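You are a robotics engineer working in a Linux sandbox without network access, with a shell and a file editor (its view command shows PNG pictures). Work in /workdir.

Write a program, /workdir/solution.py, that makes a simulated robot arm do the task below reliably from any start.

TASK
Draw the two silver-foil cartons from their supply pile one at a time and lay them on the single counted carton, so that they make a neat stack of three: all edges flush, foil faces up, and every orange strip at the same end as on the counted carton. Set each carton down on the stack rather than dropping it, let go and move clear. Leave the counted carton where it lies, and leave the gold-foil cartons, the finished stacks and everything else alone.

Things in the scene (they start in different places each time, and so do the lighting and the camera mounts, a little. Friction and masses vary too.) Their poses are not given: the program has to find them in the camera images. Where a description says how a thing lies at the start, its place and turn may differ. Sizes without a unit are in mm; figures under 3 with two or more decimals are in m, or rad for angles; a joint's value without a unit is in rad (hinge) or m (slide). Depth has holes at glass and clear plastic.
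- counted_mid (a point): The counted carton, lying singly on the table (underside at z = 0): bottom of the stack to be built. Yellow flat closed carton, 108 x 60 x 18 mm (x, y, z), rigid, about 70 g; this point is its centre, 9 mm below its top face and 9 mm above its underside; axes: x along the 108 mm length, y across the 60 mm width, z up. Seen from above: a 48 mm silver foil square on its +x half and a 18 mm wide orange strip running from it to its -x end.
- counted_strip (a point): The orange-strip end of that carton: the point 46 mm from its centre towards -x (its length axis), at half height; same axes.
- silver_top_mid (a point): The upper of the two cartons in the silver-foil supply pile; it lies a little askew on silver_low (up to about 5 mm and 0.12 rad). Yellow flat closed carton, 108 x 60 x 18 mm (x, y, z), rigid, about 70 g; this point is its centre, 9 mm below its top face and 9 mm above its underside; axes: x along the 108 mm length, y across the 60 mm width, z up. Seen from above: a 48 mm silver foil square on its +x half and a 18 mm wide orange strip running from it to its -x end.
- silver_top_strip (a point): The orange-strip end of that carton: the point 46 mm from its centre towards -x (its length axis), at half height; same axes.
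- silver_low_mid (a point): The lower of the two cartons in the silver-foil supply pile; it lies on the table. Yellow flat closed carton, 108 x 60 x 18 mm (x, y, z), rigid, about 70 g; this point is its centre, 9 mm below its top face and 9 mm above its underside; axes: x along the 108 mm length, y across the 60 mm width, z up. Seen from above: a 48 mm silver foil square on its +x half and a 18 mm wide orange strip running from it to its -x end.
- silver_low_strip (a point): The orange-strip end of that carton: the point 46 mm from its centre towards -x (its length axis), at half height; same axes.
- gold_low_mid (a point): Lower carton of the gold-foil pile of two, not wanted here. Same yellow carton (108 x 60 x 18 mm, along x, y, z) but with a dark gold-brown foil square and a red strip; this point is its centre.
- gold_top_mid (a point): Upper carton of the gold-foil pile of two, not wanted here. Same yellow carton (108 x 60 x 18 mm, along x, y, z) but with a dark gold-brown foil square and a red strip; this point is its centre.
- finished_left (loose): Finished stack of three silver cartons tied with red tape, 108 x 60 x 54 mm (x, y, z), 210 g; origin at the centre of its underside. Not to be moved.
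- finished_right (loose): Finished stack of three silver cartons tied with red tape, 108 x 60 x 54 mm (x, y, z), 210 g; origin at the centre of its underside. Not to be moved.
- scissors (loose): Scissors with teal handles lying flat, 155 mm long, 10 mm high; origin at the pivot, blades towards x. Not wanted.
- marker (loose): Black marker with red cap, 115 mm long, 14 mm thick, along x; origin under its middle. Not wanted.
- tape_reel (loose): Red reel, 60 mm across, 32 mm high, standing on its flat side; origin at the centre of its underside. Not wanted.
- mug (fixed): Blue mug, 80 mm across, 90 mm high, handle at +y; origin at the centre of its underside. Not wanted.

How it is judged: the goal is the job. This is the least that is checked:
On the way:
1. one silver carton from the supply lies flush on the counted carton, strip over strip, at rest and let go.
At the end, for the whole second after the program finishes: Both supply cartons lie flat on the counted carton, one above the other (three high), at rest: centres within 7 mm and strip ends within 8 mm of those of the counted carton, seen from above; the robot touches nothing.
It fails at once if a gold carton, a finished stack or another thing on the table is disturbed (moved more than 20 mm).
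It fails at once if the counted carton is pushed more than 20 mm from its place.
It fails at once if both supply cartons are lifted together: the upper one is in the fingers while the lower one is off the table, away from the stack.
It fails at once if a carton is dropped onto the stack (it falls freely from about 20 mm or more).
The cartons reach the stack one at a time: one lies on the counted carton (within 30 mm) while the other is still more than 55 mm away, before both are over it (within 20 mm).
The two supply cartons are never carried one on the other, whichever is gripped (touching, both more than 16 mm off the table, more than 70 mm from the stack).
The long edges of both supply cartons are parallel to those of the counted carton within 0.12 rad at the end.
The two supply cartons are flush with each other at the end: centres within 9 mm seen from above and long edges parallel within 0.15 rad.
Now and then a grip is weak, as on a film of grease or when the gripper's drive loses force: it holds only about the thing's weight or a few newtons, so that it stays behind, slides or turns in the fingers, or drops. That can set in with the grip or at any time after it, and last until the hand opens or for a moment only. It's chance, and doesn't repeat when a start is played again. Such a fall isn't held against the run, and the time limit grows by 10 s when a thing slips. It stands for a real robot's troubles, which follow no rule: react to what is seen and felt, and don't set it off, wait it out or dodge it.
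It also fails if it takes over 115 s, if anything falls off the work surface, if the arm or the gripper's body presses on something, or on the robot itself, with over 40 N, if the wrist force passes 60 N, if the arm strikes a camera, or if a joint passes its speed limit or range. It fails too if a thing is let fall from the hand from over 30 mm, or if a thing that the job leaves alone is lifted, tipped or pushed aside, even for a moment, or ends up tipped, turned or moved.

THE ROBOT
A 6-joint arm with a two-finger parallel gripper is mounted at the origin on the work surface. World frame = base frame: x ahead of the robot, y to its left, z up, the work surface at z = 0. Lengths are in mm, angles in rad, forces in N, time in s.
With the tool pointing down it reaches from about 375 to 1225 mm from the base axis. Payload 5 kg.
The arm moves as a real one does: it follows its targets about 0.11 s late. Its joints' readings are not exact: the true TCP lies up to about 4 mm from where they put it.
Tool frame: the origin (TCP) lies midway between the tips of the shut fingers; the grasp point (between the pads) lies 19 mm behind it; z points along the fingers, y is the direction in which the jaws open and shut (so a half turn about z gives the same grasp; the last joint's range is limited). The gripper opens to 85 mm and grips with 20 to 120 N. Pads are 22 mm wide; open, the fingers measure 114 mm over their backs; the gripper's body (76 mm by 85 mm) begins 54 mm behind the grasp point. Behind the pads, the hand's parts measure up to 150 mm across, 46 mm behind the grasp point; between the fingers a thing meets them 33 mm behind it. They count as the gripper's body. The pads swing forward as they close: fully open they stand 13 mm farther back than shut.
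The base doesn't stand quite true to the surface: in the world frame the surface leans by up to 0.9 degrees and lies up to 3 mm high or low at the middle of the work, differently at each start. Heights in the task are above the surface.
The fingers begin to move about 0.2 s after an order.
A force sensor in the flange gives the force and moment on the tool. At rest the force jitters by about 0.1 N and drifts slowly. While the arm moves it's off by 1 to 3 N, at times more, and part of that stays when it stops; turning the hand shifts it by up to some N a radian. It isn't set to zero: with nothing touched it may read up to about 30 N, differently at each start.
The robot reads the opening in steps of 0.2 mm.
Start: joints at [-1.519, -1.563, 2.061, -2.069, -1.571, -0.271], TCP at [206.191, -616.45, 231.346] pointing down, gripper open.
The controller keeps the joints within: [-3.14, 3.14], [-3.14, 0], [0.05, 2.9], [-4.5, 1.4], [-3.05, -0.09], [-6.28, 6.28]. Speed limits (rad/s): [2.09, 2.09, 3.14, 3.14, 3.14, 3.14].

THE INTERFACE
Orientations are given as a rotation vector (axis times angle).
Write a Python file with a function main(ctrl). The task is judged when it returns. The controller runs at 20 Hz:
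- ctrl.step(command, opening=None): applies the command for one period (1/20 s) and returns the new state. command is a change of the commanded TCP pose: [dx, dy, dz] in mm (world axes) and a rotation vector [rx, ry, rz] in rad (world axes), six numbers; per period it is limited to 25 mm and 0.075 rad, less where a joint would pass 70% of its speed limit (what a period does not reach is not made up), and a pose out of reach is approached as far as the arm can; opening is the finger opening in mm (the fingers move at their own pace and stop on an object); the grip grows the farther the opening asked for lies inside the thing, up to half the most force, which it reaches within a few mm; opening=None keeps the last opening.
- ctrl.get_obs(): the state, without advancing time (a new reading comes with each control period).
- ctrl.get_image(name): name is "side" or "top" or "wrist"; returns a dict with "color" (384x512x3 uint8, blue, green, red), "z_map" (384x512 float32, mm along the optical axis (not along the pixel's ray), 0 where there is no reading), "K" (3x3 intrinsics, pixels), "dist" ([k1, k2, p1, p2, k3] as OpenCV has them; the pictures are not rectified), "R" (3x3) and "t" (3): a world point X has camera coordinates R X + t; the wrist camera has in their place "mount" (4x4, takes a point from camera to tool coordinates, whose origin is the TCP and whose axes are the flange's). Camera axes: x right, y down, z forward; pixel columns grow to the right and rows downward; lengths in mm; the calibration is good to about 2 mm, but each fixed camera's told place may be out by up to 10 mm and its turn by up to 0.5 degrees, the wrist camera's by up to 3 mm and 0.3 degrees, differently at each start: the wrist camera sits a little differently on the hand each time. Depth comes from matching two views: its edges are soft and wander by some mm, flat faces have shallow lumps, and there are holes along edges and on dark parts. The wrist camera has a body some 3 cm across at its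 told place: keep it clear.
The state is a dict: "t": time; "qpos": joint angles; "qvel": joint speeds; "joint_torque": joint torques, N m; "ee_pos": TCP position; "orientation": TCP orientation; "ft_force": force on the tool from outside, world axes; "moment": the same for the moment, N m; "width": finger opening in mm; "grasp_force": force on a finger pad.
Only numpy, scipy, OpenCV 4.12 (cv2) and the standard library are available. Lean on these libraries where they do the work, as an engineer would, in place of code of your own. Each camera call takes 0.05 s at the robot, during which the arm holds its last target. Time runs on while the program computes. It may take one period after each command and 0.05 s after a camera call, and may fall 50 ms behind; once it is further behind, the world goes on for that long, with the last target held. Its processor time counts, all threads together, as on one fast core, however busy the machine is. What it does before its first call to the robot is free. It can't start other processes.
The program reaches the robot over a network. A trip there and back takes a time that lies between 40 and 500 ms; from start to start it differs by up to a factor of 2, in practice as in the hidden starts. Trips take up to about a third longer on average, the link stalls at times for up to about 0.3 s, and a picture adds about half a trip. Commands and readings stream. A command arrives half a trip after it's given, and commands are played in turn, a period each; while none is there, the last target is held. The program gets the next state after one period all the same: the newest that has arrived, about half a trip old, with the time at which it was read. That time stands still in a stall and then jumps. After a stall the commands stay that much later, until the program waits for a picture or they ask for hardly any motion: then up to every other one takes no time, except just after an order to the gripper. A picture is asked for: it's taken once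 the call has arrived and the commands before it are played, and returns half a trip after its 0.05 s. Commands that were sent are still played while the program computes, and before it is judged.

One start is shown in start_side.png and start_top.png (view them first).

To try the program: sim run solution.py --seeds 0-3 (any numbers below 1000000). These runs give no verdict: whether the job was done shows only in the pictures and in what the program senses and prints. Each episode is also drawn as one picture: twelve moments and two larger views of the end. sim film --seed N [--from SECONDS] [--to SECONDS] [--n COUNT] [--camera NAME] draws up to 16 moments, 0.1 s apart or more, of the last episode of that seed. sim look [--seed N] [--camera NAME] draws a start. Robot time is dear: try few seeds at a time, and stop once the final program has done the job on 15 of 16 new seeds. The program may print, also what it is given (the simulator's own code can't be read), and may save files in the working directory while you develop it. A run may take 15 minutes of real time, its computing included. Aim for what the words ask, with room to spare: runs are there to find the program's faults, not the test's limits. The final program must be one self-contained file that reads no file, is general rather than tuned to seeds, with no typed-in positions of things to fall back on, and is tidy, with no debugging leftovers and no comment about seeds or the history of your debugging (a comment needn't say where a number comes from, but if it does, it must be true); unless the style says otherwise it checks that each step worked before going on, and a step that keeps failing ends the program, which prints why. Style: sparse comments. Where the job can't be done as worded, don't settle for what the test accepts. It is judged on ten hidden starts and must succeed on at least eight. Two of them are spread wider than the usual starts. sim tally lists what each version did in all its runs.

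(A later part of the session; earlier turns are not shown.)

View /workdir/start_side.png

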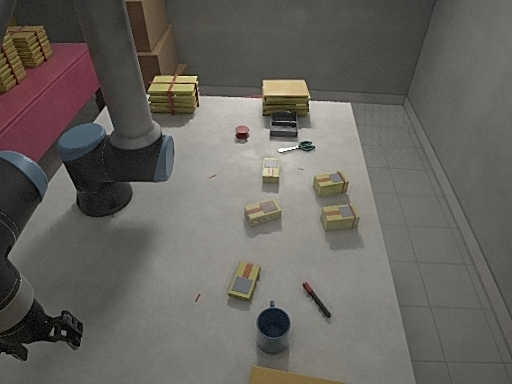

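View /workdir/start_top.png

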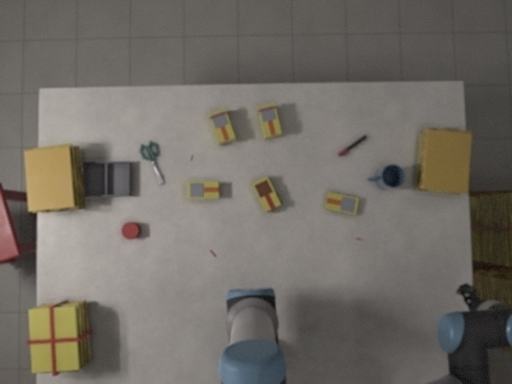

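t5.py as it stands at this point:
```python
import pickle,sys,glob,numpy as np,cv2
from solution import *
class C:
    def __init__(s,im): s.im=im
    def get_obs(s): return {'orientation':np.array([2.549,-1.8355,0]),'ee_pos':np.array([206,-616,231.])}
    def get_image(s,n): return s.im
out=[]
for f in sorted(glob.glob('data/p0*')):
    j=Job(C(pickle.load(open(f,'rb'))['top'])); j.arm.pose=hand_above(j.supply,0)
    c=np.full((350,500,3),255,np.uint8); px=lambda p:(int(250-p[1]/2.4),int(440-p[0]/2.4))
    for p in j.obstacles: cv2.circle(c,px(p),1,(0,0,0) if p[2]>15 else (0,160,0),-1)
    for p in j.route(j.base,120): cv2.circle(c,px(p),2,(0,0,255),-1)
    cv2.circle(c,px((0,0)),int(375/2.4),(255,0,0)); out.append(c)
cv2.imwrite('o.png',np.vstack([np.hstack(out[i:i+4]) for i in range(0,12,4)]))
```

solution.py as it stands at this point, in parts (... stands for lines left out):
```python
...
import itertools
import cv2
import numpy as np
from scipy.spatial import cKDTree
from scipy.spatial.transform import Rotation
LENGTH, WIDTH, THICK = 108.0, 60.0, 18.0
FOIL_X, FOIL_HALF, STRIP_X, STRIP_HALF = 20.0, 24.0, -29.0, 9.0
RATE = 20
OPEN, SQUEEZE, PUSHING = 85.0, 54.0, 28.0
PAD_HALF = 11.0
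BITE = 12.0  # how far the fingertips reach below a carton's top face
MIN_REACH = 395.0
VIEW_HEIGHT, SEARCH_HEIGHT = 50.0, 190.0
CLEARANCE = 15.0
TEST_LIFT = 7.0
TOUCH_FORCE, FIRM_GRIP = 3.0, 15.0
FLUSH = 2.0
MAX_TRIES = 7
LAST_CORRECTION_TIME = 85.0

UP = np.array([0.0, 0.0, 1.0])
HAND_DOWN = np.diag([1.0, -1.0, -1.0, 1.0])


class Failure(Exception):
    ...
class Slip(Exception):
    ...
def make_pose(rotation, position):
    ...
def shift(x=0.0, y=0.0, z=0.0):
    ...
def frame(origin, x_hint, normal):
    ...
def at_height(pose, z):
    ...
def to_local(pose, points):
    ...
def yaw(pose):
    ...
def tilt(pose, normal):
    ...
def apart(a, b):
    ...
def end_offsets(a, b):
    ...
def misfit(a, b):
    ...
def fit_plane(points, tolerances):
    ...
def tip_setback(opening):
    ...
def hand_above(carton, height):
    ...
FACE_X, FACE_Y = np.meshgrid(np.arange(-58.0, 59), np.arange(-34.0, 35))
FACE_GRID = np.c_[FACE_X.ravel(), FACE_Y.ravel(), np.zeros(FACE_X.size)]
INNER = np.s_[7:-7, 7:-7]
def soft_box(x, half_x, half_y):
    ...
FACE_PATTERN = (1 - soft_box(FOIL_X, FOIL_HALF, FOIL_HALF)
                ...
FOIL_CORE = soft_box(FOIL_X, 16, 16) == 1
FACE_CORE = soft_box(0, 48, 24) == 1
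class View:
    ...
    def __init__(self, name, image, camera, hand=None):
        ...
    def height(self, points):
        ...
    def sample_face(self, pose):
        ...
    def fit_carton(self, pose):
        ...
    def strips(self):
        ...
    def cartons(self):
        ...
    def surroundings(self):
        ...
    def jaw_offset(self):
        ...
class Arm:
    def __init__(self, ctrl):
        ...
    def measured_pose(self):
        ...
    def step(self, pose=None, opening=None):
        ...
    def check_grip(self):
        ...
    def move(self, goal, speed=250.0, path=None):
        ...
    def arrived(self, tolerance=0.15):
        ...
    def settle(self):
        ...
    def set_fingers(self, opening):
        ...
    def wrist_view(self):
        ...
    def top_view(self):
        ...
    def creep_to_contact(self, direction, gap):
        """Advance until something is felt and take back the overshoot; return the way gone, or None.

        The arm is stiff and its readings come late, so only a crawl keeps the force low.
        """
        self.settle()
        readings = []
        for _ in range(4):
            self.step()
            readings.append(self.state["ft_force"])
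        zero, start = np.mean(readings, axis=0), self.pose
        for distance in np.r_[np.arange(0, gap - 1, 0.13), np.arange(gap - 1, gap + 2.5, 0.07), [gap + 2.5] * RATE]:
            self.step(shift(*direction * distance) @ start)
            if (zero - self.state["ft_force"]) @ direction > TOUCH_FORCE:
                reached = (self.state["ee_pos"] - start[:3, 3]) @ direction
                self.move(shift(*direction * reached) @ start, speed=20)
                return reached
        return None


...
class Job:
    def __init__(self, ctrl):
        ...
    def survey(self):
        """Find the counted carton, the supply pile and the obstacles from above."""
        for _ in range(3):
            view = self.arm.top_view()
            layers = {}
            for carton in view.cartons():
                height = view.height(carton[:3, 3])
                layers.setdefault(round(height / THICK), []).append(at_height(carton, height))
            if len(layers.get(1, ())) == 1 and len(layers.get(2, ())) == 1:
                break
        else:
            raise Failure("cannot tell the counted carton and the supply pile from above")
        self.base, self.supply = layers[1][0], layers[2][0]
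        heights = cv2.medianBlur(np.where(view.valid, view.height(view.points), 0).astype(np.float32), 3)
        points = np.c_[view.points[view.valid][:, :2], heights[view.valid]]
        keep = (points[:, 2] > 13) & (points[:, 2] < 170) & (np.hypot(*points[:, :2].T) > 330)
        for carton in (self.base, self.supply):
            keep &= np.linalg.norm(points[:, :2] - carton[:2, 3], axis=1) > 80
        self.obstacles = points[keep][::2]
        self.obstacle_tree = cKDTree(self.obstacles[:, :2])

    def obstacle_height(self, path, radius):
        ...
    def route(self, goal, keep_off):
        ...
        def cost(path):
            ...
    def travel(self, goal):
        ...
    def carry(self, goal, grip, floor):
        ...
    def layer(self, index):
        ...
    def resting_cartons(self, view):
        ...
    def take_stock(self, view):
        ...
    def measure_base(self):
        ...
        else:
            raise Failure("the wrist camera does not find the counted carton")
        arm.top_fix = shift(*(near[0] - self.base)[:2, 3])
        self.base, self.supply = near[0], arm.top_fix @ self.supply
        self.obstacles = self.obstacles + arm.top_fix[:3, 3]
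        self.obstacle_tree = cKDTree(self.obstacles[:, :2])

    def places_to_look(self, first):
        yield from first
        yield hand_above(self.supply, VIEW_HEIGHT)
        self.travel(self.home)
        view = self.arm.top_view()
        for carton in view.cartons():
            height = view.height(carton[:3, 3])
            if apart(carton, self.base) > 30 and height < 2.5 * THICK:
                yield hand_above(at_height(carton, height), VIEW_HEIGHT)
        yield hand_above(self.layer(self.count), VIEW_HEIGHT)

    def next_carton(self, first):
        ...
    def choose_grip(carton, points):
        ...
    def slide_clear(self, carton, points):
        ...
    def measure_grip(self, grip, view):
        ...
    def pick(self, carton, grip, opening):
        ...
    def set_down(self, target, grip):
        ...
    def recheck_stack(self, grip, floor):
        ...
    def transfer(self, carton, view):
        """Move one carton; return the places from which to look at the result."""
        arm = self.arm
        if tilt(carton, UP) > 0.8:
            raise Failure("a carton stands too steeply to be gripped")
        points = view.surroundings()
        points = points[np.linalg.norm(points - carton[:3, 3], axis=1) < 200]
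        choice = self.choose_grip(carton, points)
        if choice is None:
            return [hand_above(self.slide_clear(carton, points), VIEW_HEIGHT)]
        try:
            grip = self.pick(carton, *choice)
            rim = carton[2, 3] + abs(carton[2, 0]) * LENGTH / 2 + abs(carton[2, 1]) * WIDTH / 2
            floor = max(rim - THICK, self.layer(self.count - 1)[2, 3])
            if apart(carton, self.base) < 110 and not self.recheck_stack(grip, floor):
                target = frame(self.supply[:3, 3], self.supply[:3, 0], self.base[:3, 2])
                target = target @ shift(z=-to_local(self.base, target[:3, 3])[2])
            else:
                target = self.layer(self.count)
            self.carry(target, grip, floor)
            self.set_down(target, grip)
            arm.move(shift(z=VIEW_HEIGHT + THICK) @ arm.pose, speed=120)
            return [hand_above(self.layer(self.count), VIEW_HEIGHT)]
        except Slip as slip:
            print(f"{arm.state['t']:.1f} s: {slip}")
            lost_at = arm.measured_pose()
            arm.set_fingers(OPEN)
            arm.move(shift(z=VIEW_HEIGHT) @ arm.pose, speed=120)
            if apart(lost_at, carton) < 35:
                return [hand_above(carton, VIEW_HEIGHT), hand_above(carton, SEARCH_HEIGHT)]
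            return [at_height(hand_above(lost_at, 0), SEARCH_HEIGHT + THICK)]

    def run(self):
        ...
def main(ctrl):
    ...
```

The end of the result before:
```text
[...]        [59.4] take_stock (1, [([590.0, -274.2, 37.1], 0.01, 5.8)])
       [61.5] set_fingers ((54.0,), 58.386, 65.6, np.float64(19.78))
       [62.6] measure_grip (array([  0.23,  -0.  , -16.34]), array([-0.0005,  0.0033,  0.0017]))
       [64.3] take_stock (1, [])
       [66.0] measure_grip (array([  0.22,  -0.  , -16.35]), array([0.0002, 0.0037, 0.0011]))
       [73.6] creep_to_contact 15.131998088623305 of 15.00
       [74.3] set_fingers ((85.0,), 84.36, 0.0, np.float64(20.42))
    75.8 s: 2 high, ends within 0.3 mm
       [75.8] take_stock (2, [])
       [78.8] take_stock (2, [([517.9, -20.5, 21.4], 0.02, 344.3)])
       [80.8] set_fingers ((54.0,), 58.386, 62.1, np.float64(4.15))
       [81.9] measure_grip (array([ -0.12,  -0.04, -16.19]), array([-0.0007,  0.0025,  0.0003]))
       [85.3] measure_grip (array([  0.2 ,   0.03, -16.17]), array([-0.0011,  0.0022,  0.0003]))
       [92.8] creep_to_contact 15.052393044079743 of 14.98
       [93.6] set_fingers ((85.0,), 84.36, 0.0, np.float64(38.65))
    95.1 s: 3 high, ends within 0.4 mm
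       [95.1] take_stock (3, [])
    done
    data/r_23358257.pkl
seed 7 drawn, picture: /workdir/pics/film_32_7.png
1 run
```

```bash
cd /workdir; python3 - <<'E'
s=open('solution.py').read()
def rep(a,b):
    global s
    assert s.count(a)==1,a
    s=s.replace(a,b)
rep('''                layers.setdefault(round(height / THICK), []).append(at_height(carton, height))
''','''                if tilt(carton, view.normal) < 0.35:
                    layers.setdefault(round(height / THICK), []).append(at_height(carton, height))
''')
rep('''        for distance in np.r_[np.arange(0, gap - 1, 0.13), np.arange(gap - 1, gap + 2.5, 0.07), [gap + 2.5] * RATE]:
''','''        limit = gap + 2.5
        for distance in np.r_[np.arange(0, gap - 1, 0.13), np.arange(gap - 1, limit, 0.07), [limit] * RATE]:
''')
rep("LAST_CORRECTION_TIME = 85.0","LAST_CORRECTION_TIME = 88.0  # later, there is no time to re-seat a carton for a small error")
rep("FLUSH = 2.0","FLUSH = 2.0  # largest offset at a carton's ends that counts as flush")
rep('''    def places_to_look(self, first):
''','''    def places_to_look(self, first):
        """Hand poses to look from; as a last resort, clear the top camera's view and ask it."""
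''')
rep('''                target = frame(self.supply''','''                # The stack needs mending first: put this carton back where the supply lay.
                target = frame(self.supply''')
open('solution.py','w').write(s)
E
python3 t5.py && sed -n '/^class Job/,$p' solution.py; awk 'length>112' solution.py; sim run solution.py --seeds 100-107
```

```text
class Job:
    def __init__(self, ctrl):
        self.arm = Arm(ctrl)
        self.home = self.arm.pose
        self.count = 1
        self.survey()

    def survey(self):
        """Find the counted carton, the supply pile and the obstacles from above."""
        for _ in range(3):
            view = self.arm.top_view()
            layers = {}
            for carton in view.cartons():
                height = view.height(carton[:3, 3])
                if tilt(carton, view.normal) < 0.35:
                    layers.setdefault(round(height / THICK), []).append(at_height(carton, height))
            if len(layers.get(1, ())) == 1 and len(layers.get(2, ())) == 1:
                break
        else:
            raise Failure("cannot tell the counted carton and the supply pile from above")
        self.base, self.supply = layers[1][0], layers[2][0]
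        heights = cv2.medianBlur(np.where(view.valid, view.height(view.points), 0).astype(np.float32), 3)
        points = np.c_[view.points[view.valid][:, :2], heights[view.valid]]
        keep = (points[:, 2] > 13) & (points[:, 2] < 170) & (np.hypot(*points[:, :2].T) > 330)
        for carton in (self.base, self.supply):
            keep &= np.linalg.norm(points[:, :2] - carton[:2, 3], axis=1) > 80
        self.obstacles = points[keep][::2]
        self.obstacle_tree = cKDTree(self.obstacles[:, :2])

    def obstacle_height(self, path, radius):
        distance = cKDTree(path).query(self.obstacles[:, :2], distance_upper_bound=radius)[0]
        return self.obstacles[np.isfinite(distance), 2].max(initial=0)

    def route(self, goal, keep_off):
        """The best of a fan of arcs to the goal: in reach, short, and keep_off from obstacles."""
        a, b = self.arm.pose[:2, 3], goal[:2, 3]
        s = np.linspace(0, 1, 40)[:, None]
        side = np.array([a[1] - b[1], b[0] - a[0]])

        def cost(path):
            length = np.linalg.norm(np.diff(path, axis=0), axis=1).sum()
            crowding = np.maximum(keep_off - self.obstacle_tree.query(path)[0], 0)
            too_near = np.maximum(MIN_REACH - np.hypot(*path.T), 0)
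            return length * (1 + np.mean((crowding / 20) ** 2) + np.mean(too_near ** 2))

        return min((a + s * (b - a) + bulge * np.sin(np.pi * s) * side
                    for bulge in np.linspace(-0.5, 0.5, 41)), key=cost)

    def travel(self, goal):
        """Take the empty hand over everything to the goal."""
        arm = self.arm
        if apart(arm.pose, goal) < 30:
            arm.move(goal)
            return
        path = self.route(goal, 0)
        safe = max(self.obstacle_height(path, 90), 3 * THICK) + 25
        if arm.pose[2, 3] < safe:
            arm.move(at_height(arm.pose, safe))
        arm.move(at_height(goal, max(goal[2, 3], safe)), path=path)
        arm.move(goal)

    def carry(self, goal, grip, floor):
        """Take the held carton round the obstacles to above the goal, its underside clear of floor."""
        arm = self.arm
        path = self.route(goal @ grip, 120)
        z = max(floor, self.obstacle_height(path, 75)) + CLEARANCE + THICK
        held = arm.pose @ np.linalg.inv(grip)
        z = max(z, held[2, 3])
        arm.move(at_height(frame(held[:3, 3], held[:3, 0], goal[:3, 2]), z) @ grip, speed=80)
        path += np.linspace(arm.pose[:2, 3] - path[0], (0, 0), len(path))
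        arm.move(at_height(goal, z) @ grip, speed=200, path=path)

    def layer(self, index):
        return self.base @ shift(z=index * THICK)

    def resting_cartons(self, view):
        """Silver cartons in sight, other than the finished stacks and one in the hand."""
        cartons = []
        for carton in view.cartons():
            height = view.height(carton[:3, 3])
            finished = height > 2.5 * THICK and self.obstacle_height([carton[:2, 3]], 20) > 2.5 * THICK
            held = self.arm.holding and apart(carton, view.hand) < 45
            if not finished and not held:
                flat = tilt(carton, view.normal) < 0.04
                cartons.append(frame(carton[:3, 3], carton[:3, 0], view.normal) if flat else carton)
        return cartons

    def take_stock(self, view):
        """Update what is known of the stack; return the cartons in sight that are not part of it."""
        loose = []
        close = apart(view.hand, self.base) < 140 and view.hand[2, 3] < SEARCH_HEIGHT
        for carton in self.resting_cartons(view):
            rise = end_offsets(self.base, carton)[:, 2]
            index = round(rise.mean() / THICK)
            error = misfit(self.base, carton)
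            level = np.abs(rise - index * THICK).max() < 5
            late = self.arm.state["t"] > LAST_CORRECTION_TIME
            if level and index == 0 and error < 25:
                self.count = 1
                if close:
                    self.base = carton
            elif level and index < self.count and error < (2 * FLUSH if close else 8):
                self.count = index + 1
            elif level and index == self.count and error < (2.5 * FLUSH if late else FLUSH):
                self.count += 1
                print(f"{self.arm.state['t']:.1f} s: {self.count} high, ends within {error:.1f} mm")
            else:
                loose.append(carton)
                if level and error < 25:
                    self.count = min(self.count, index)
        return loose

    def measure_base(self):
        """Locate the counted carton from close by, and correct both cameras' offsets."""
        arm = self.arm
        self.travel(hand_above(self.base, VIEW_HEIGHT))
        arm.wrist_fix = shift(y=-arm.wrist_view().jaw_offset())
        for _ in range(3):
            near = [c for c in self.resting_cartons(arm.wrist_view()) if apart(c, self.base) < 55]
            if near:
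                break
        else:
            raise Failure("the wrist camera does not find the counted carton")
        arm.top_fix = shift(*(near[0] - self.base)[:2, 3])
        self.base, self.supply = near[0], arm.top_fix @ self.supply
        self.obstacles = self.obstacles + arm.top_fix[:3, 3]
        self.obstacle_tree = cKDTree(self.obstacles[:, :2])

    def places_to_look(self, first):
        """Hand poses to look from; as a last resort, clear the top camera's view and ask it."""
        yield from first
        yield hand_above(self.supply, VIEW_HEIGHT)
        self.travel(self.home)
        view = self.arm.top_view()
        for carton in view.cartons():
            height = view.height(carton[:3, 3])
            if apart(carton, self.base) > 30 and height < 2.5 * THICK:
                yield hand_above(at_height(carton, height), VIEW_HEIGHT)
        yield hand_above(self.layer(self.count), VIEW_HEIGHT)

    def next_carton(self, first):
        """The uppermost loose carton and a close view of it, or None once the stack is done."""
        for spot in self.places_to_look(first):
            for _ in range(3):
                self.travel(spot)
                view = self.arm.wrist_view()
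                loose = self.take_stock(view)
                if self.count == 3:
                    return None
                if not loose:
                    break
                carton = max(loose, key=lambda c: view.height(c[:3, 3]) - 0.03 * apart(c, spot))
                spot = hand_above(carton, VIEW_HEIGHT)
                if misfit(spot, view.hand) < 30 and abs(spot[2, 3] - view.hand[2, 3]) < 25:
                    return carton, view
        raise Failure("no loose silver carton lies foil up anywhere in sight")

    @staticmethod
    def choose_grip(carton, points):
        """Hand pose relative to the carton, and an opening, that leave the fingers room; or None."""
        for along, bite, opening in itertools.product((0, 15, -15, 30, -30), (BITE, 9, 7), (OPEN, 70)):
            grip = shift(x=along, z=-bite - tip_setback(WIDTH)) @ HAND_DOWN
            x, y, z = to_local(carton @ grip, points).T
            half, back = opening / 2, tip_setback(opening)
            outline = np.interp(np.abs(y), [WIDTH / 2 + 8, half + 8, half + 15, half + 33],
                                [tip_setback(WIDTH), back, back + 8, back + 32], right=np.inf)
            if np.sum((np.abs(x) < 15) & (np.abs(y) > WIDTH / 2 + 4) & (-z > outline - 2)) < 12:
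                return grip, opening
        return None

    def slide_clear(self, carton, points):
        """Push a hemmed-in carton lengthwise to where it can be gripped; return its new pose."""
        arm = self.arm
        x, y, z = to_local(carton, points).T
        other = (np.abs(x) > LENGTH / 2 + 4) | (np.abs(y) > WIDTH / 2 + 3)
        in_line = other & (np.abs(y) < WIDTH / 2 - 1) & (z > -BITE - 1)
        for distance, sign in itertools.product((25, 50, 75, 100, 125), (1, -1)):
            moved = carton @ shift(x=sign * distance)
            in_way = in_line & (sign * x > -LENGTH / 2 - 35) & (sign * x < LENGTH / 2 + distance + 15)
            free = (in_way.sum() < 30 and np.hypot(*moved[:2, 3]) > MIN_REACH
                    and self.obstacle_tree.query(moved[:2, 3])[0] > LENGTH / 2 + 25)
            if free and self.choose_grip(moved, points[other]):
                break
        else:
            raise Failure("there is no room for the fingers beside a carton, nor to push it clear")
        print(f"{arm.state['t']:.1f} s: sliding a carton {distance} mm to make room for the fingers")
        behind = shift(x=-sign * (LENGTH / 2 + PAD_HALF), z=-BITE - tip_setback(PUSHING)) @ HAND_DOWN
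        start, end = carton @ shift(x=-sign * 7) @ behind, moved @ shift(x=sign * 8) @ behind
        arm.set_fingers(PUSHING)
        arm.move(at_height(start, arm.pose[2, 3]))
        arm.move(start, speed=60)
        arm.move(end, speed=50)
        arm.move(shift(z=VIEW_HEIGHT + THICK) @ moved @ behind, speed=120)
        arm.set_fingers(OPEN)
        return moved

    def measure_grip(self, grip, view):
        """The hand's pose relative to the held carton, as the camera sees it, or None."""
        expected = view.hand @ np.linalg.inv(grip)
        held = view.fit_carton(expected)
        if held is None:
            held = next((c for c in view.cartons() if misfit(expected, c) < 25), None)
        return None if held is None else np.linalg.inv(held) @ view.hand

    def pick(self, carton, grip, opening):
        """Grip the carton and raise it a little; return the grip once it is seen to hold."""
        arm = self.arm
        if opening < OPEN:
            arm.set_fingers(opening)
        arm.move(carton @ shift(z=25) @ grip, speed=120)
        arm.move(carton @ grip, speed=50)
        arm.step()
        arm.set_fingers(SQUEEZE)
        if not SQUEEZE + 2 < arm.state["width"] < WIDTH + 2:
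            raise Slip(f"the fingers closed to {arm.state['width']:.1f} mm")
        arm.holding = True
        arm.move(shift(z=TEST_LIFT) @ arm.pose, speed=25)
        seen = self.measure_grip(grip, arm.wrist_view())
        if seen is None:
            raise Slip("the carton is not seen in the fingers")
        sag = -end_offsets(np.linalg.inv(grip), np.linalg.inv(seen))[:, 2]
        if sag.max() > 3 or arm.state["grasp_force"] < FIRM_GRIP:
            arm.creep_to_contact(-UP, max(TEST_LIFT - sag.max() - 2, 1))
            raise Slip("the grip does not hold firmly")
        return seen

    def set_down(self, target, grip):
        """Line the carton up as it now sits in the fingers, lower it until it rests, and let go."""
        arm = self.arm
        for _ in range(3):
            seen = self.measure_grip(grip, arm.wrist_view())
            grip = grip if seen is None else seen
            gap = np.clip(to_local(target, (arm.pose @ np.linalg.inv(grip))[:3, 3])[2], 2, CLEARANCE)
            arm.move(target @ shift(z=gap) @ grip, speed=40)
            reached = arm.creep_to_contact(-target[:3, 2], gap)
            if reached is None:
                print("no contact felt at the height of the stack")
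            if reached is None or reached > gap - 2:
                break
        arm.set_fingers(OPEN)

    def recheck_stack(self, grip, floor):
        """With a carton taken off the stack in hand, look at the stack from beside it; True if neat."""
        top = self.layer(self.count - 1)
        spots = [top @ shift(-45, y) for y in (90, -90)]
        spot = max(spots, key=lambda p: min(self.obstacle_tree.query(p[:2, 3])[0], 100)
                   - 10 * max(MIN_REACH - np.hypot(*p[:2, 3]), 0))
        self.carry(spot, grip, floor)
        return all(apart(c, self.base) > 25 for c in self.take_stock(self.arm.wrist_view()))

    def transfer(self, carton, view):
        """Move one carton; return the places from which to look at the result."""
        arm = self.arm
        if tilt(carton, UP) > 0.8:
            raise Failure("a carton stands too steeply to be gripped")
        points = view.surroundings()
        points = points[np.linalg.norm(points - carton[:3, 3], axis=1) < 200]
        choice = self.choose_grip(carton, points)
        if choice is None:
            return [hand_above(self.slide_clear(carton, points), VIEW_HEIGHT)]
        try:
            grip = self.pick(carton, *choice)
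            rim = carton[2, 3] + abs(carton[2, 0]) * LENGTH / 2 + abs(carton[2, 1]) * WIDTH / 2
            floor = max(rim - THICK, self.layer(self.count - 1)[2, 3])
            if apart(carton, self.base) < 110 and not self.recheck_stack(grip, floor):
                # The stack needs mending first: put this carton back where the supply lay.
                target = frame(self.supply[:3, 3], self.supply[:3, 0], self.base[:3, 2])
                target = target @ shift(z=-to_local(self.base, target[:3, 3])[2])
            else:
                target = self.layer(self.count)
            self.carry(target, grip, floor)
            self.set_down(target, grip)
            arm.move(shift(z=VIEW_HEIGHT + THICK) @ arm.pose, speed=120)
            return [hand_above(self.layer(self.count), VIEW_HEIGHT)]
        except Slip as slip:
            print(f"{arm.state['t']:.1f} s: {slip}")
            lost_at = arm.measured_pose()
            arm.set_fingers(OPEN)
            arm.move(shift(z=VIEW_HEIGHT) @ arm.pose, speed=120)
            if apart(lost_at, carton) < 35:
                return [hand_above(carton, VIEW_HEIGHT), hand_above(carton, SEARCH_HEIGHT)]
            return [at_height(hand_above(lost_at, 0), SEARCH_HEIGHT + THICK)]

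    def run(self):
        self.measure_base()
        places = []
        for attempt in itertools.count():
            found = self.next_carton(places)
            if found is None:
                break
            if attempt == MAX_TRIES:
                raise Failure(f"the stack is not done after {MAX_TRIES} tries")
            places = self.transfer(*found)
        self.arm.move(shift(z=60) @ self.arm.pose)
        self.arm.settle()


def main(ctrl):
    try:
        Job(ctrl).run()
        print("done")
    except Failure as failure:
        print(f"stopped: {failure}")
seed 100: ran (45.06 s, 0.4 s of it while the program computed)
  peaks (forces smoothed over 0.04 s; joint_speed as a share of its limit): {'wrist_N': 15.86, 'joint_speed': 0.67}
  printed:
    23.2 s: 2 high, ends within 0.1 mm
    42.5 s: 3 high, ends within 0.2 mm
    done
seed 101: ran (51.38 s, 0.32 s of it while the program computed)
  peaks (forces smoothed over 0.04 s; joint_speed as a share of its limit): {'wrist_N': 16.84, 'joint_speed': 0.61}
  printed:
    26.7 s: 2 high, ends within 0.1 mm
    48.6 s: 3 high, ends within 0.0 mm
    done
seed 102: ran (48.79 s, 0.36 s of it while the program computed)
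  peaks (forces smoothed over 0.04 s; joint_speed as a share of its limit): {'wrist_N': 16.92, 'joint_speed': 0.48}
  printed:
    25.6 s: 2 high, ends within 0.2 mm
    46.0 s: 3 high, ends within 0.2 mm
    done
seed 103: ran (52.63 s, 0.21 s of it while the program computed)
  peaks (forces smoothed over 0.04 s; joint_speed as a share of its limit): {'wrist_N': 19.53, 'joint_speed': 0.59}
  printed:
    27.7 s: 2 high, ends within 0.4 mm
    49.7 s: 3 high, ends within 0.2 mm
    done
seed 104: ran (48.71 s, 0.14 s of it while the program computed)
  peaks (forces smoothed over 0.04 s; joint_speed as a share of its limit): {'wrist_N': 16.38, 'joint_speed': 0.56}
  printed:
    27.4 s: 2 high, ends within 0.1 mm
    46.2 s: 3 high, ends within 0.1 mm
    done
seed 105: ran (55.7 s, 0.11 s of it while the program computed)
  peaks (forces smoothed over 0.04 s; joint_speed as a share of its limit): {'wrist_N': 13.81, 'joint_speed': 0.63}
  printed:
    no contact felt at the height of the stack
    31.2 s: 2 high, ends within 0.3 mm
    52.8 s: 3 high, ends within 0.3 mm
    done
seed 106: ran (48.24 s, 0.21 s of it while the program computed)
  peaks (forces smoothed over 0.04 s; joint_speed as a share of its limit): {'wrist_N': 16.89, 'joint_speed': 0.38}
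  printed:
    25.5 s: 2 high, ends within 0.4 mm
    45.7 s: 3 high, ends within 0.4 mm
    done
seed 107: ran (38.85 s, 0.13 s of it while the program computed)
  peaks (forces smoothed over 0.04 s; joint_speed as a share of its limit): {'wrist_N': 14.81, 'joint_speed': 0.6}
  printed:
    20.4 s: 2 high, ends within 0.4 mm
    36.3 s: 3 high, ends within 0.4 mm
    done
seed 100 drawn, picture: /workdir/pics/film_40_100.png
seed 101 drawn, picture: /workdir/pics/film_40_101.png
seed 102 drawn, picture: /workdir/pics/film_40_102.png
seed 103 drawn, picture: /workdir/pics/film_40_103.png
seed 104 drawn, picture: /workdir/pics/film_40_104.png
seed 105 drawn, picture: /workdir/pics/film_40_105.png
seed 106 drawn, picture: /workdir/pics/film_40_106.png
seed 107 drawn, picture: /workdir/pics/film_40_107.png
8 run
```

```bash
cd /workdir; sim film --seed 105 --from 11 --to 31 --n 12 --camera wrist
```

View /workdir/pics/film_40_107.png

```text
picture: /workdir/pics/part_0_105.png
```

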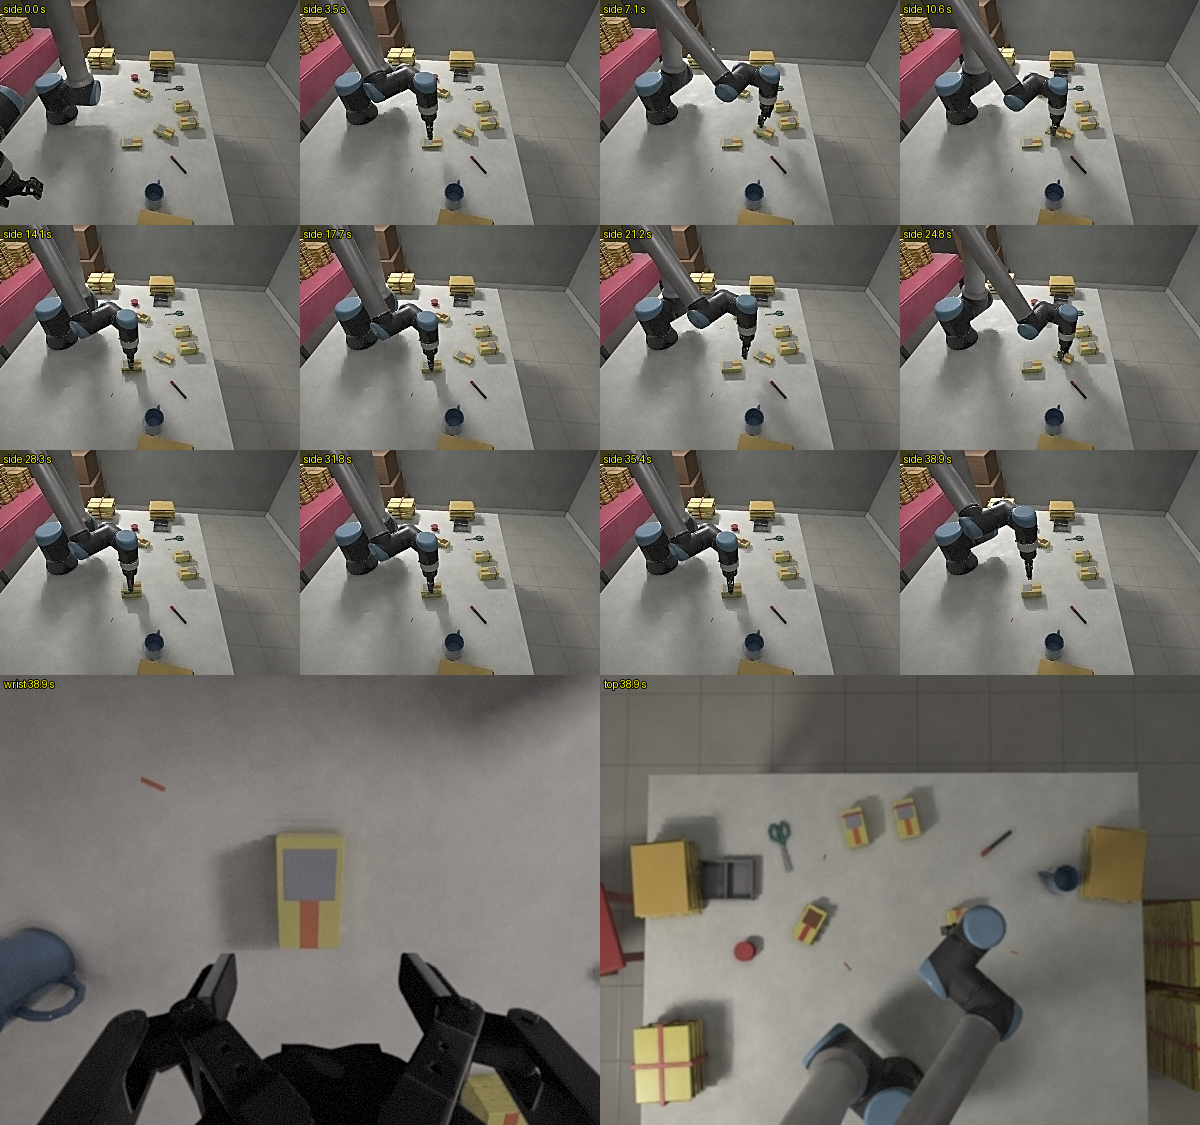

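View /workdir/pics/part_0_105.png

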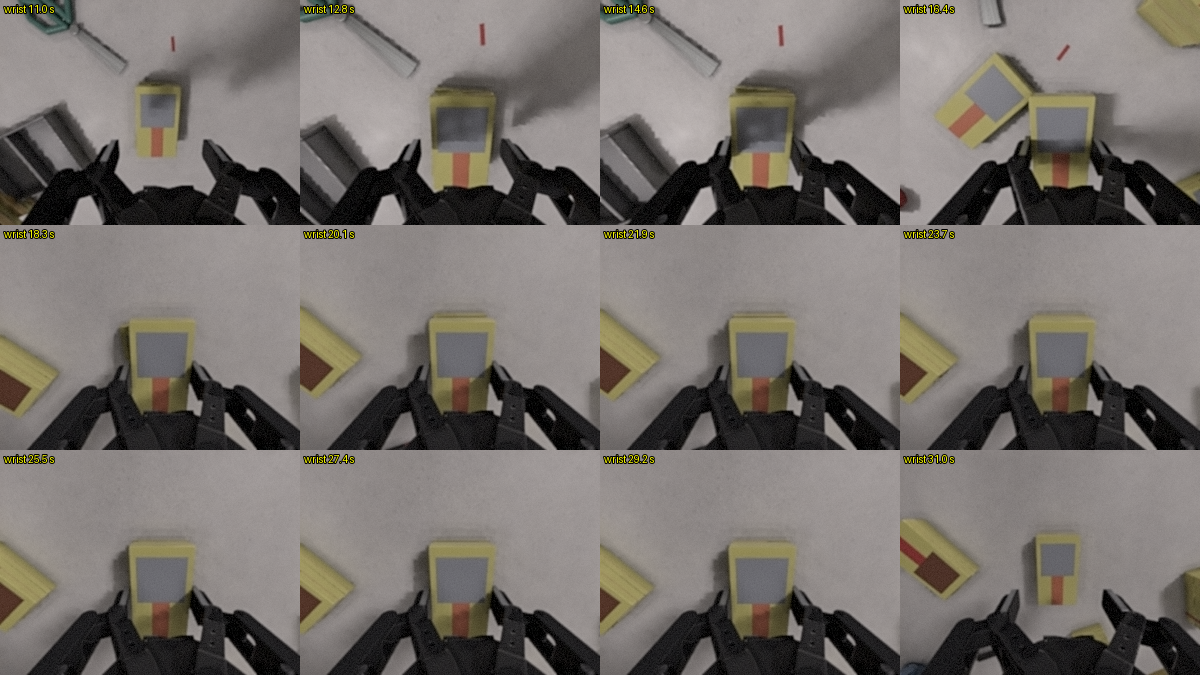

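```bash
cd /workdir; python3 - <<'E'
s=open('solution.py').read()
def rep(a,b):
    global s
    assert s.count(a)==1,a
    s=s.replace(a,b)
rep('''            return [hand_above(self.layer(self.count), VIEW_HEIGHT)]
        except''','''            return self.check_stack()
        except''')
rep('''    def transfer(self''','''    def check_stack(self):
        """Make sure of what became of the carton let go; return places to look at loose cartons from."""
        count = self.count
        for height in (VIEW_HEIGHT, VIEW_HEIGHT, SEARCH_HEIGHT):
            self.travel(hand_above(self.layer(count), height))
            loose = self.take_stock(self.arm.wrist_view())
            loose.sort(key=lambda c: apart(c, self.base))
            if self.count > count or (loose and apart(loose[0], self.base) < LENGTH):
                return [hand_above(c, VIEW_HEIGHT) for c in loose]
        raise Failure("the carton that was set down is not seen on the stack")

    def transfer(self''')
rep('''"""Move one carton; return the places from which to look at the result."""''','''"""Move one carton; return the places from which to look for the next."""''')
rep('''            found = self.next_carton(places)
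''','''            found = self.next_carton(places) if self.count < 3 else None
''')
rep('''"""With a carton taken off the stack in hand, look at the stack from beside it; True if neat."""''','''"""Holding a carton taken from on or by the stack, look at the stack; True if it is neat."""''')
open('solution.py','w').write(s)
E
sim run solution.py --seeds 200-207 | grep -v drawn
```

```text
seed 200: ran (51.63 s, 0.38 s of it while the program computed)
  peaks (forces smoothed over 0.04 s; joint_speed as a share of its limit): {'wrist_N': 14.6, 'joint_speed': 0.46}
  printed:
    27.7 s: 2 high, ends within 0.4 mm
    48.8 s: 3 high, ends within 0.4 mm
    done
seed 201: ran (45.46 s, 0.31 s of it while the program computed)
  peaks (forces smoothed over 0.04 s; joint_speed as a share of its limit): {'wrist_N': 17.18, 'joint_speed': 0.4}
  printed:
    24.5 s: 2 high, ends within 0.5 mm
    42.9 s: 3 high, ends within 0.6 mm
    done
seed 202: ran (49.91 s, 0.28 s of it while the program computed)
  peaks (forces smoothed over 0.04 s; joint_speed as a share of its limit): {'wrist_N': 17.4, 'joint_speed': 0.5}
  printed:
    26.7 s: 2 high, ends within 0.4 mm
    47.3 s: 3 high, ends within 0.1 mm
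    done
seed 203: ran (47.98 s, 0.2 s of it while the program computed)
  peaks (forces smoothed over 0.04 s; joint_speed as a share of its limit): {'wrist_N': 16.87, 'joint_speed': 0.57}
  printed:
    25.7 s: 2 high, ends within 0.3 mm
    45.3 s: 3 high, ends within 0.3 mm
    done
seed 204: ran (45.12 s, 0.24 s of it while the program computed)
  peaks (forces smoothed over 0.04 s; joint_speed as a share of its limit): {'wrist_N': 16.27, 'joint_speed': 0.35}
  printed:
    23.7 s: 2 high, ends within 0.4 mm
    42.6 s: 3 high, ends within 0.4 mm
    done
seed 205: ran (66.87 s, 0.17 s of it while the program computed)
  peaks (forces smoothed over 0.04 s; joint_speed as a share of its limit): {'wrist_N': 17.65, 'joint_speed': 0.55}
  printed:
    15.8 s: the grip does not hold firmly
    34.9 s: 2 high, ends within 0.3 mm
    45.4 s: the grip does not hold firmly
    64.1 s: 3 high, ends within 0.3 mm
    done
seed 206: ran (46.2 s, 0.17 s of it while the program computed)
  peaks (forces smoothed over 0.04 s; joint_speed as a share of its limit): {'wrist_N': 16.3, 'joint_speed': 0.51}
  printed:
    24.2 s: 2 high, ends within 0.1 mm
    43.6 s: 3 high, ends within 0.1 mm
    done
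seed 207: ran (56.09 s, 0.17 s of it while the program computed)
  peaks (forces smoothed over 0.04 s; joint_speed as a share of its limit): {'wrist_N': 15.27, 'joint_speed': 0.53}
  printed:
    28.2 s: 2 high, ends within 0.3 mm
    34.8 s: the carton left the fingers
    53.4 s: 3 high, ends within 0.4 mm
    done
8 run
```

```bash
cd /workdir; sim run solution.py --seeds 208-215 | grep -v drawn; sim tally solution.py; python3 - <<'E'
import cv2,glob,numpy as np
t=[]
for s in range(200,216):
    im=cv2.imread(sorted(glob.glob('pics/film_*_%d.png'%s))[-1])
    a=np.hstack([im[:225,:300],im[450:675,900:1200]])[50:225]
    a=np.hstack([a[:,90:260],a[:,390:560],cv2.resize(im[790:990,220:400],(157,175))]); t.append(a)
cv2.imwrite('o.png',cv2.resize(np.vstack([np.hstack(t[i:i+3]+[t[0]*0]*(3-len(t[i:i+3]))) for i in range(0,16,3)]),None,fx=1.3,fy=1.3))
E
```

View /workdir/o.png

```text
seed 208: ran (49.57 s, 0.37 s of it while the program computed)
  peaks (forces smoothed over 0.04 s; joint_speed as a share of its limit): {'wrist_N': 13.65, 'joint_speed': 0.55}
  printed:
    26.2 s: 2 high, ends within 0.3 mm
    46.9 s: 3 high, ends within 0.2 mm
    done
seed 209: ran (41.31 s, 0.19 s of it while the program computed)
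  peaks (forces smoothed over 0.04 s; joint_speed as a share of its limit): {'wrist_N': 14.62, 'joint_speed': 0.33}
  printed:
    21.4 s: 2 high, ends within 0.2 mm
    38.8 s: 3 high, ends within 0.2 mm
    done
seed 210: ran (45.41 s, 0.19 s of it while the program computed)
  peaks (forces smoothed over 0.04 s; joint_speed as a share of its limit): {'wrist_N': 16.27, 'joint_speed': 0.37}
  printed:
    24.3 s: 2 high, ends within 0.2 mm
    42.8 s: 3 high, ends within 0.1 mm
    done
seed 211: ran (52.35 s, 0.36 s of it while the program computed)
  peaks (forces smoothed over 0.04 s; joint_speed as a share of its limit): {'wrist_N': 15.5, 'joint_speed': 0.55}
  printed:
    28.2 s: 2 high, ends within 0.3 mm
    49.6 s: 3 high, ends within 0.2 mm
    done
seed 212: ran (48.91 s, 0.17 s of it while the program computed)
  peaks (forces smoothed over 0.04 s; joint_speed as a share of its limit): {'wrist_N': 14.94, 'joint_speed': 0.52}
  printed:
    26.0 s: 2 high, ends within 0.2 mm
    46.3 s: 3 high, ends within 0.2 mm
    done
seed 213: ran (48.7 s, 0.16 s of it while the program computed)
  peaks (forces smoothed over 0.04 s; joint_speed as a share of its limit): {'wrist_N': 15.02, 'joint_speed': 0.4}
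  printed:
    25.4 s: 2 high, ends within 0.3 mm
    46.0 s: 3 high, ends within 0.2 mm
    done
seed 214: ran (43.55 s, 0.25 s of it while the program computed)
  peaks (forces smoothed over 0.04 s; joint_speed as a share of its limit): {'wrist_N': 16.51, 'joint_speed': 0.41}
  printed:
    22.6 s: 2 high, ends within 0.2 mm
    40.7 s: 3 high, ends within 0.3 mm
    done
seed 215: ran (53.03 s, 0.17 s of it while the program computed)
  peaks (forces smoothed over 0.04 s; joint_speed as a share of its limit): {'wrist_N': 13.48, 'joint_speed': 0.6}
  printed:
    28.6 s: 2 high, ends within 0.2 mm
    50.2 s: 3 high, ends within 0.2 mm
    done
8 run
versions 1-6: 22 runs
version 7, devB.py: 1 runs, on seeds 1; peak wrist force 31 N, highest fall 1 mm, largest shift of a thing to be left alone 0 mm
version 8, devC.py: 1 runs, on seeds 4; peak wrist force 16 N, highest fall 9 mm, largest shift of a thing to be left alone 0 mm
version 9, devA.py: 1 runs, on seeds 7; peak wrist force 17 N, highest fall 11 mm, largest shift of a thing to be left alone 4 mm
version 10, devB.py: 1 runs, on seeds 1; peak wrist force 18 N, highest fall 10 mm, largest shift of a thing to be left alone 1 mm
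version 11, devC.py: 1 runs, on seeds 7; peak wrist force 17 N, highest fall 5 mm, largest shift of a thing to be left alone 0 mm
version 12, devB.py: 1 runs, on seeds 1; peak wrist force 20 N, highest fall 7 mm, largest shift of a thing to be left alone 0 mm
version 13, devC.py: 1 runs, on seeds 7; peak wrist force 17 N, highest fall 8 mm, largest shift of a thing to be left alone 0 mm
version 14, devB.py: 1 runs, on seeds 1; peak wrist force 18 N, highest fall 7 mm, largest shift of a thing to be left alone 1 mm
version 15, devC.py: 1 runs, on seeds 6; peak wrist force 19 N, highest fall 39 mm, largest shift of a thing to be left alone 0 mm
version 16, devD.py: 1 runs, on seeds 7; peak wrist force 18 N, highest fall 7 mm, largest shift of a thing to be left alone 1 mm
version 17, solution.py: 8 runs, on seeds 100-107; peak wrist force 20 N, highest fall 0 mm, largest shift of a thing to be left alone 0 mm
version 18, solution.py as it stands: 16 runs, on seeds 200-215; peak wrist force 18 N, highest fall 0 mm, largest shift of a thing to be left alone 0 mm
```

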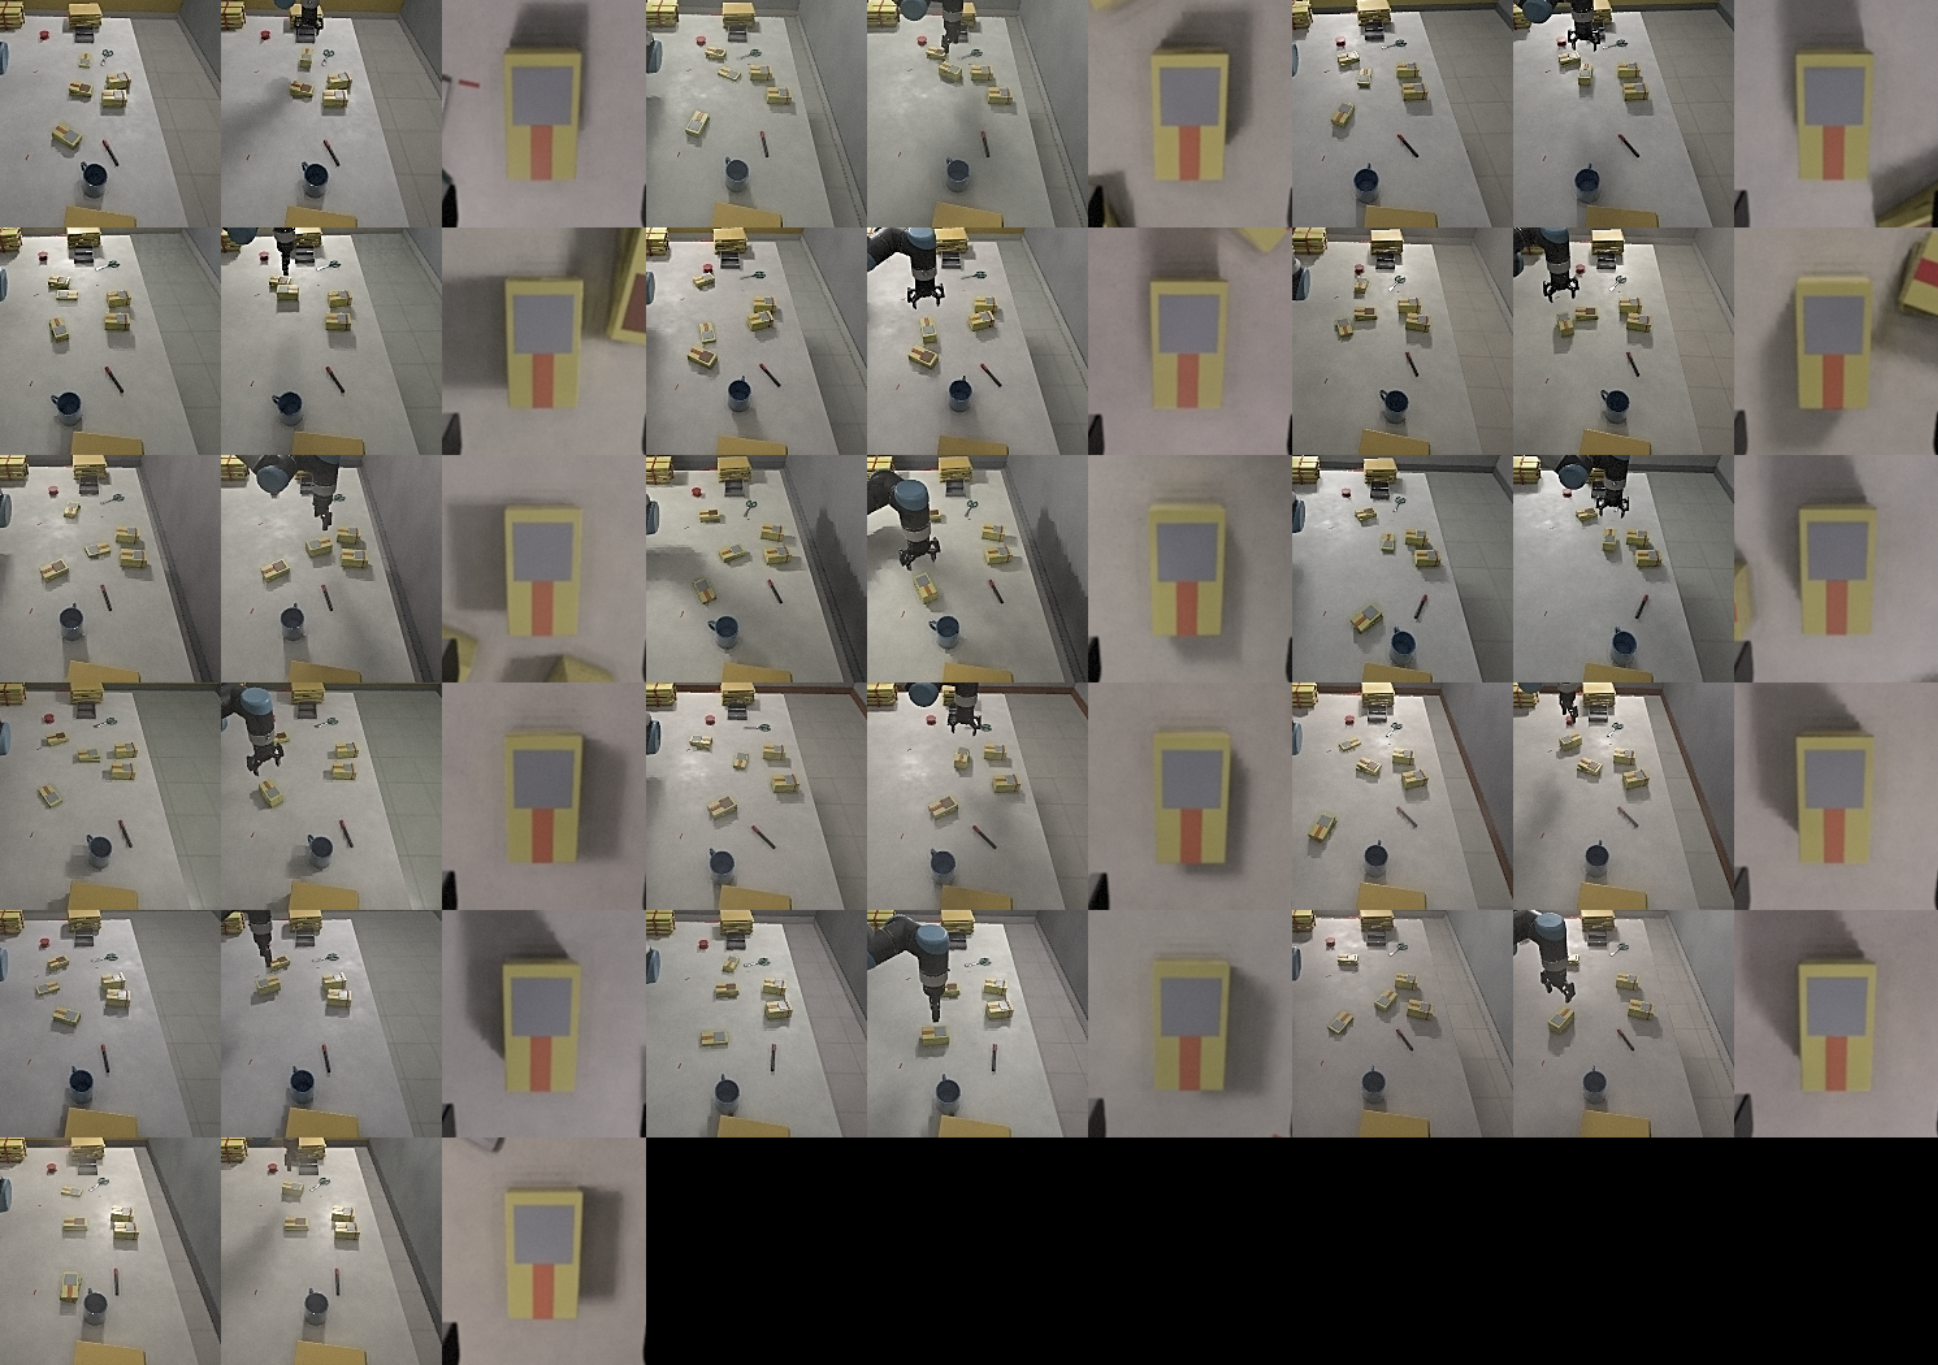

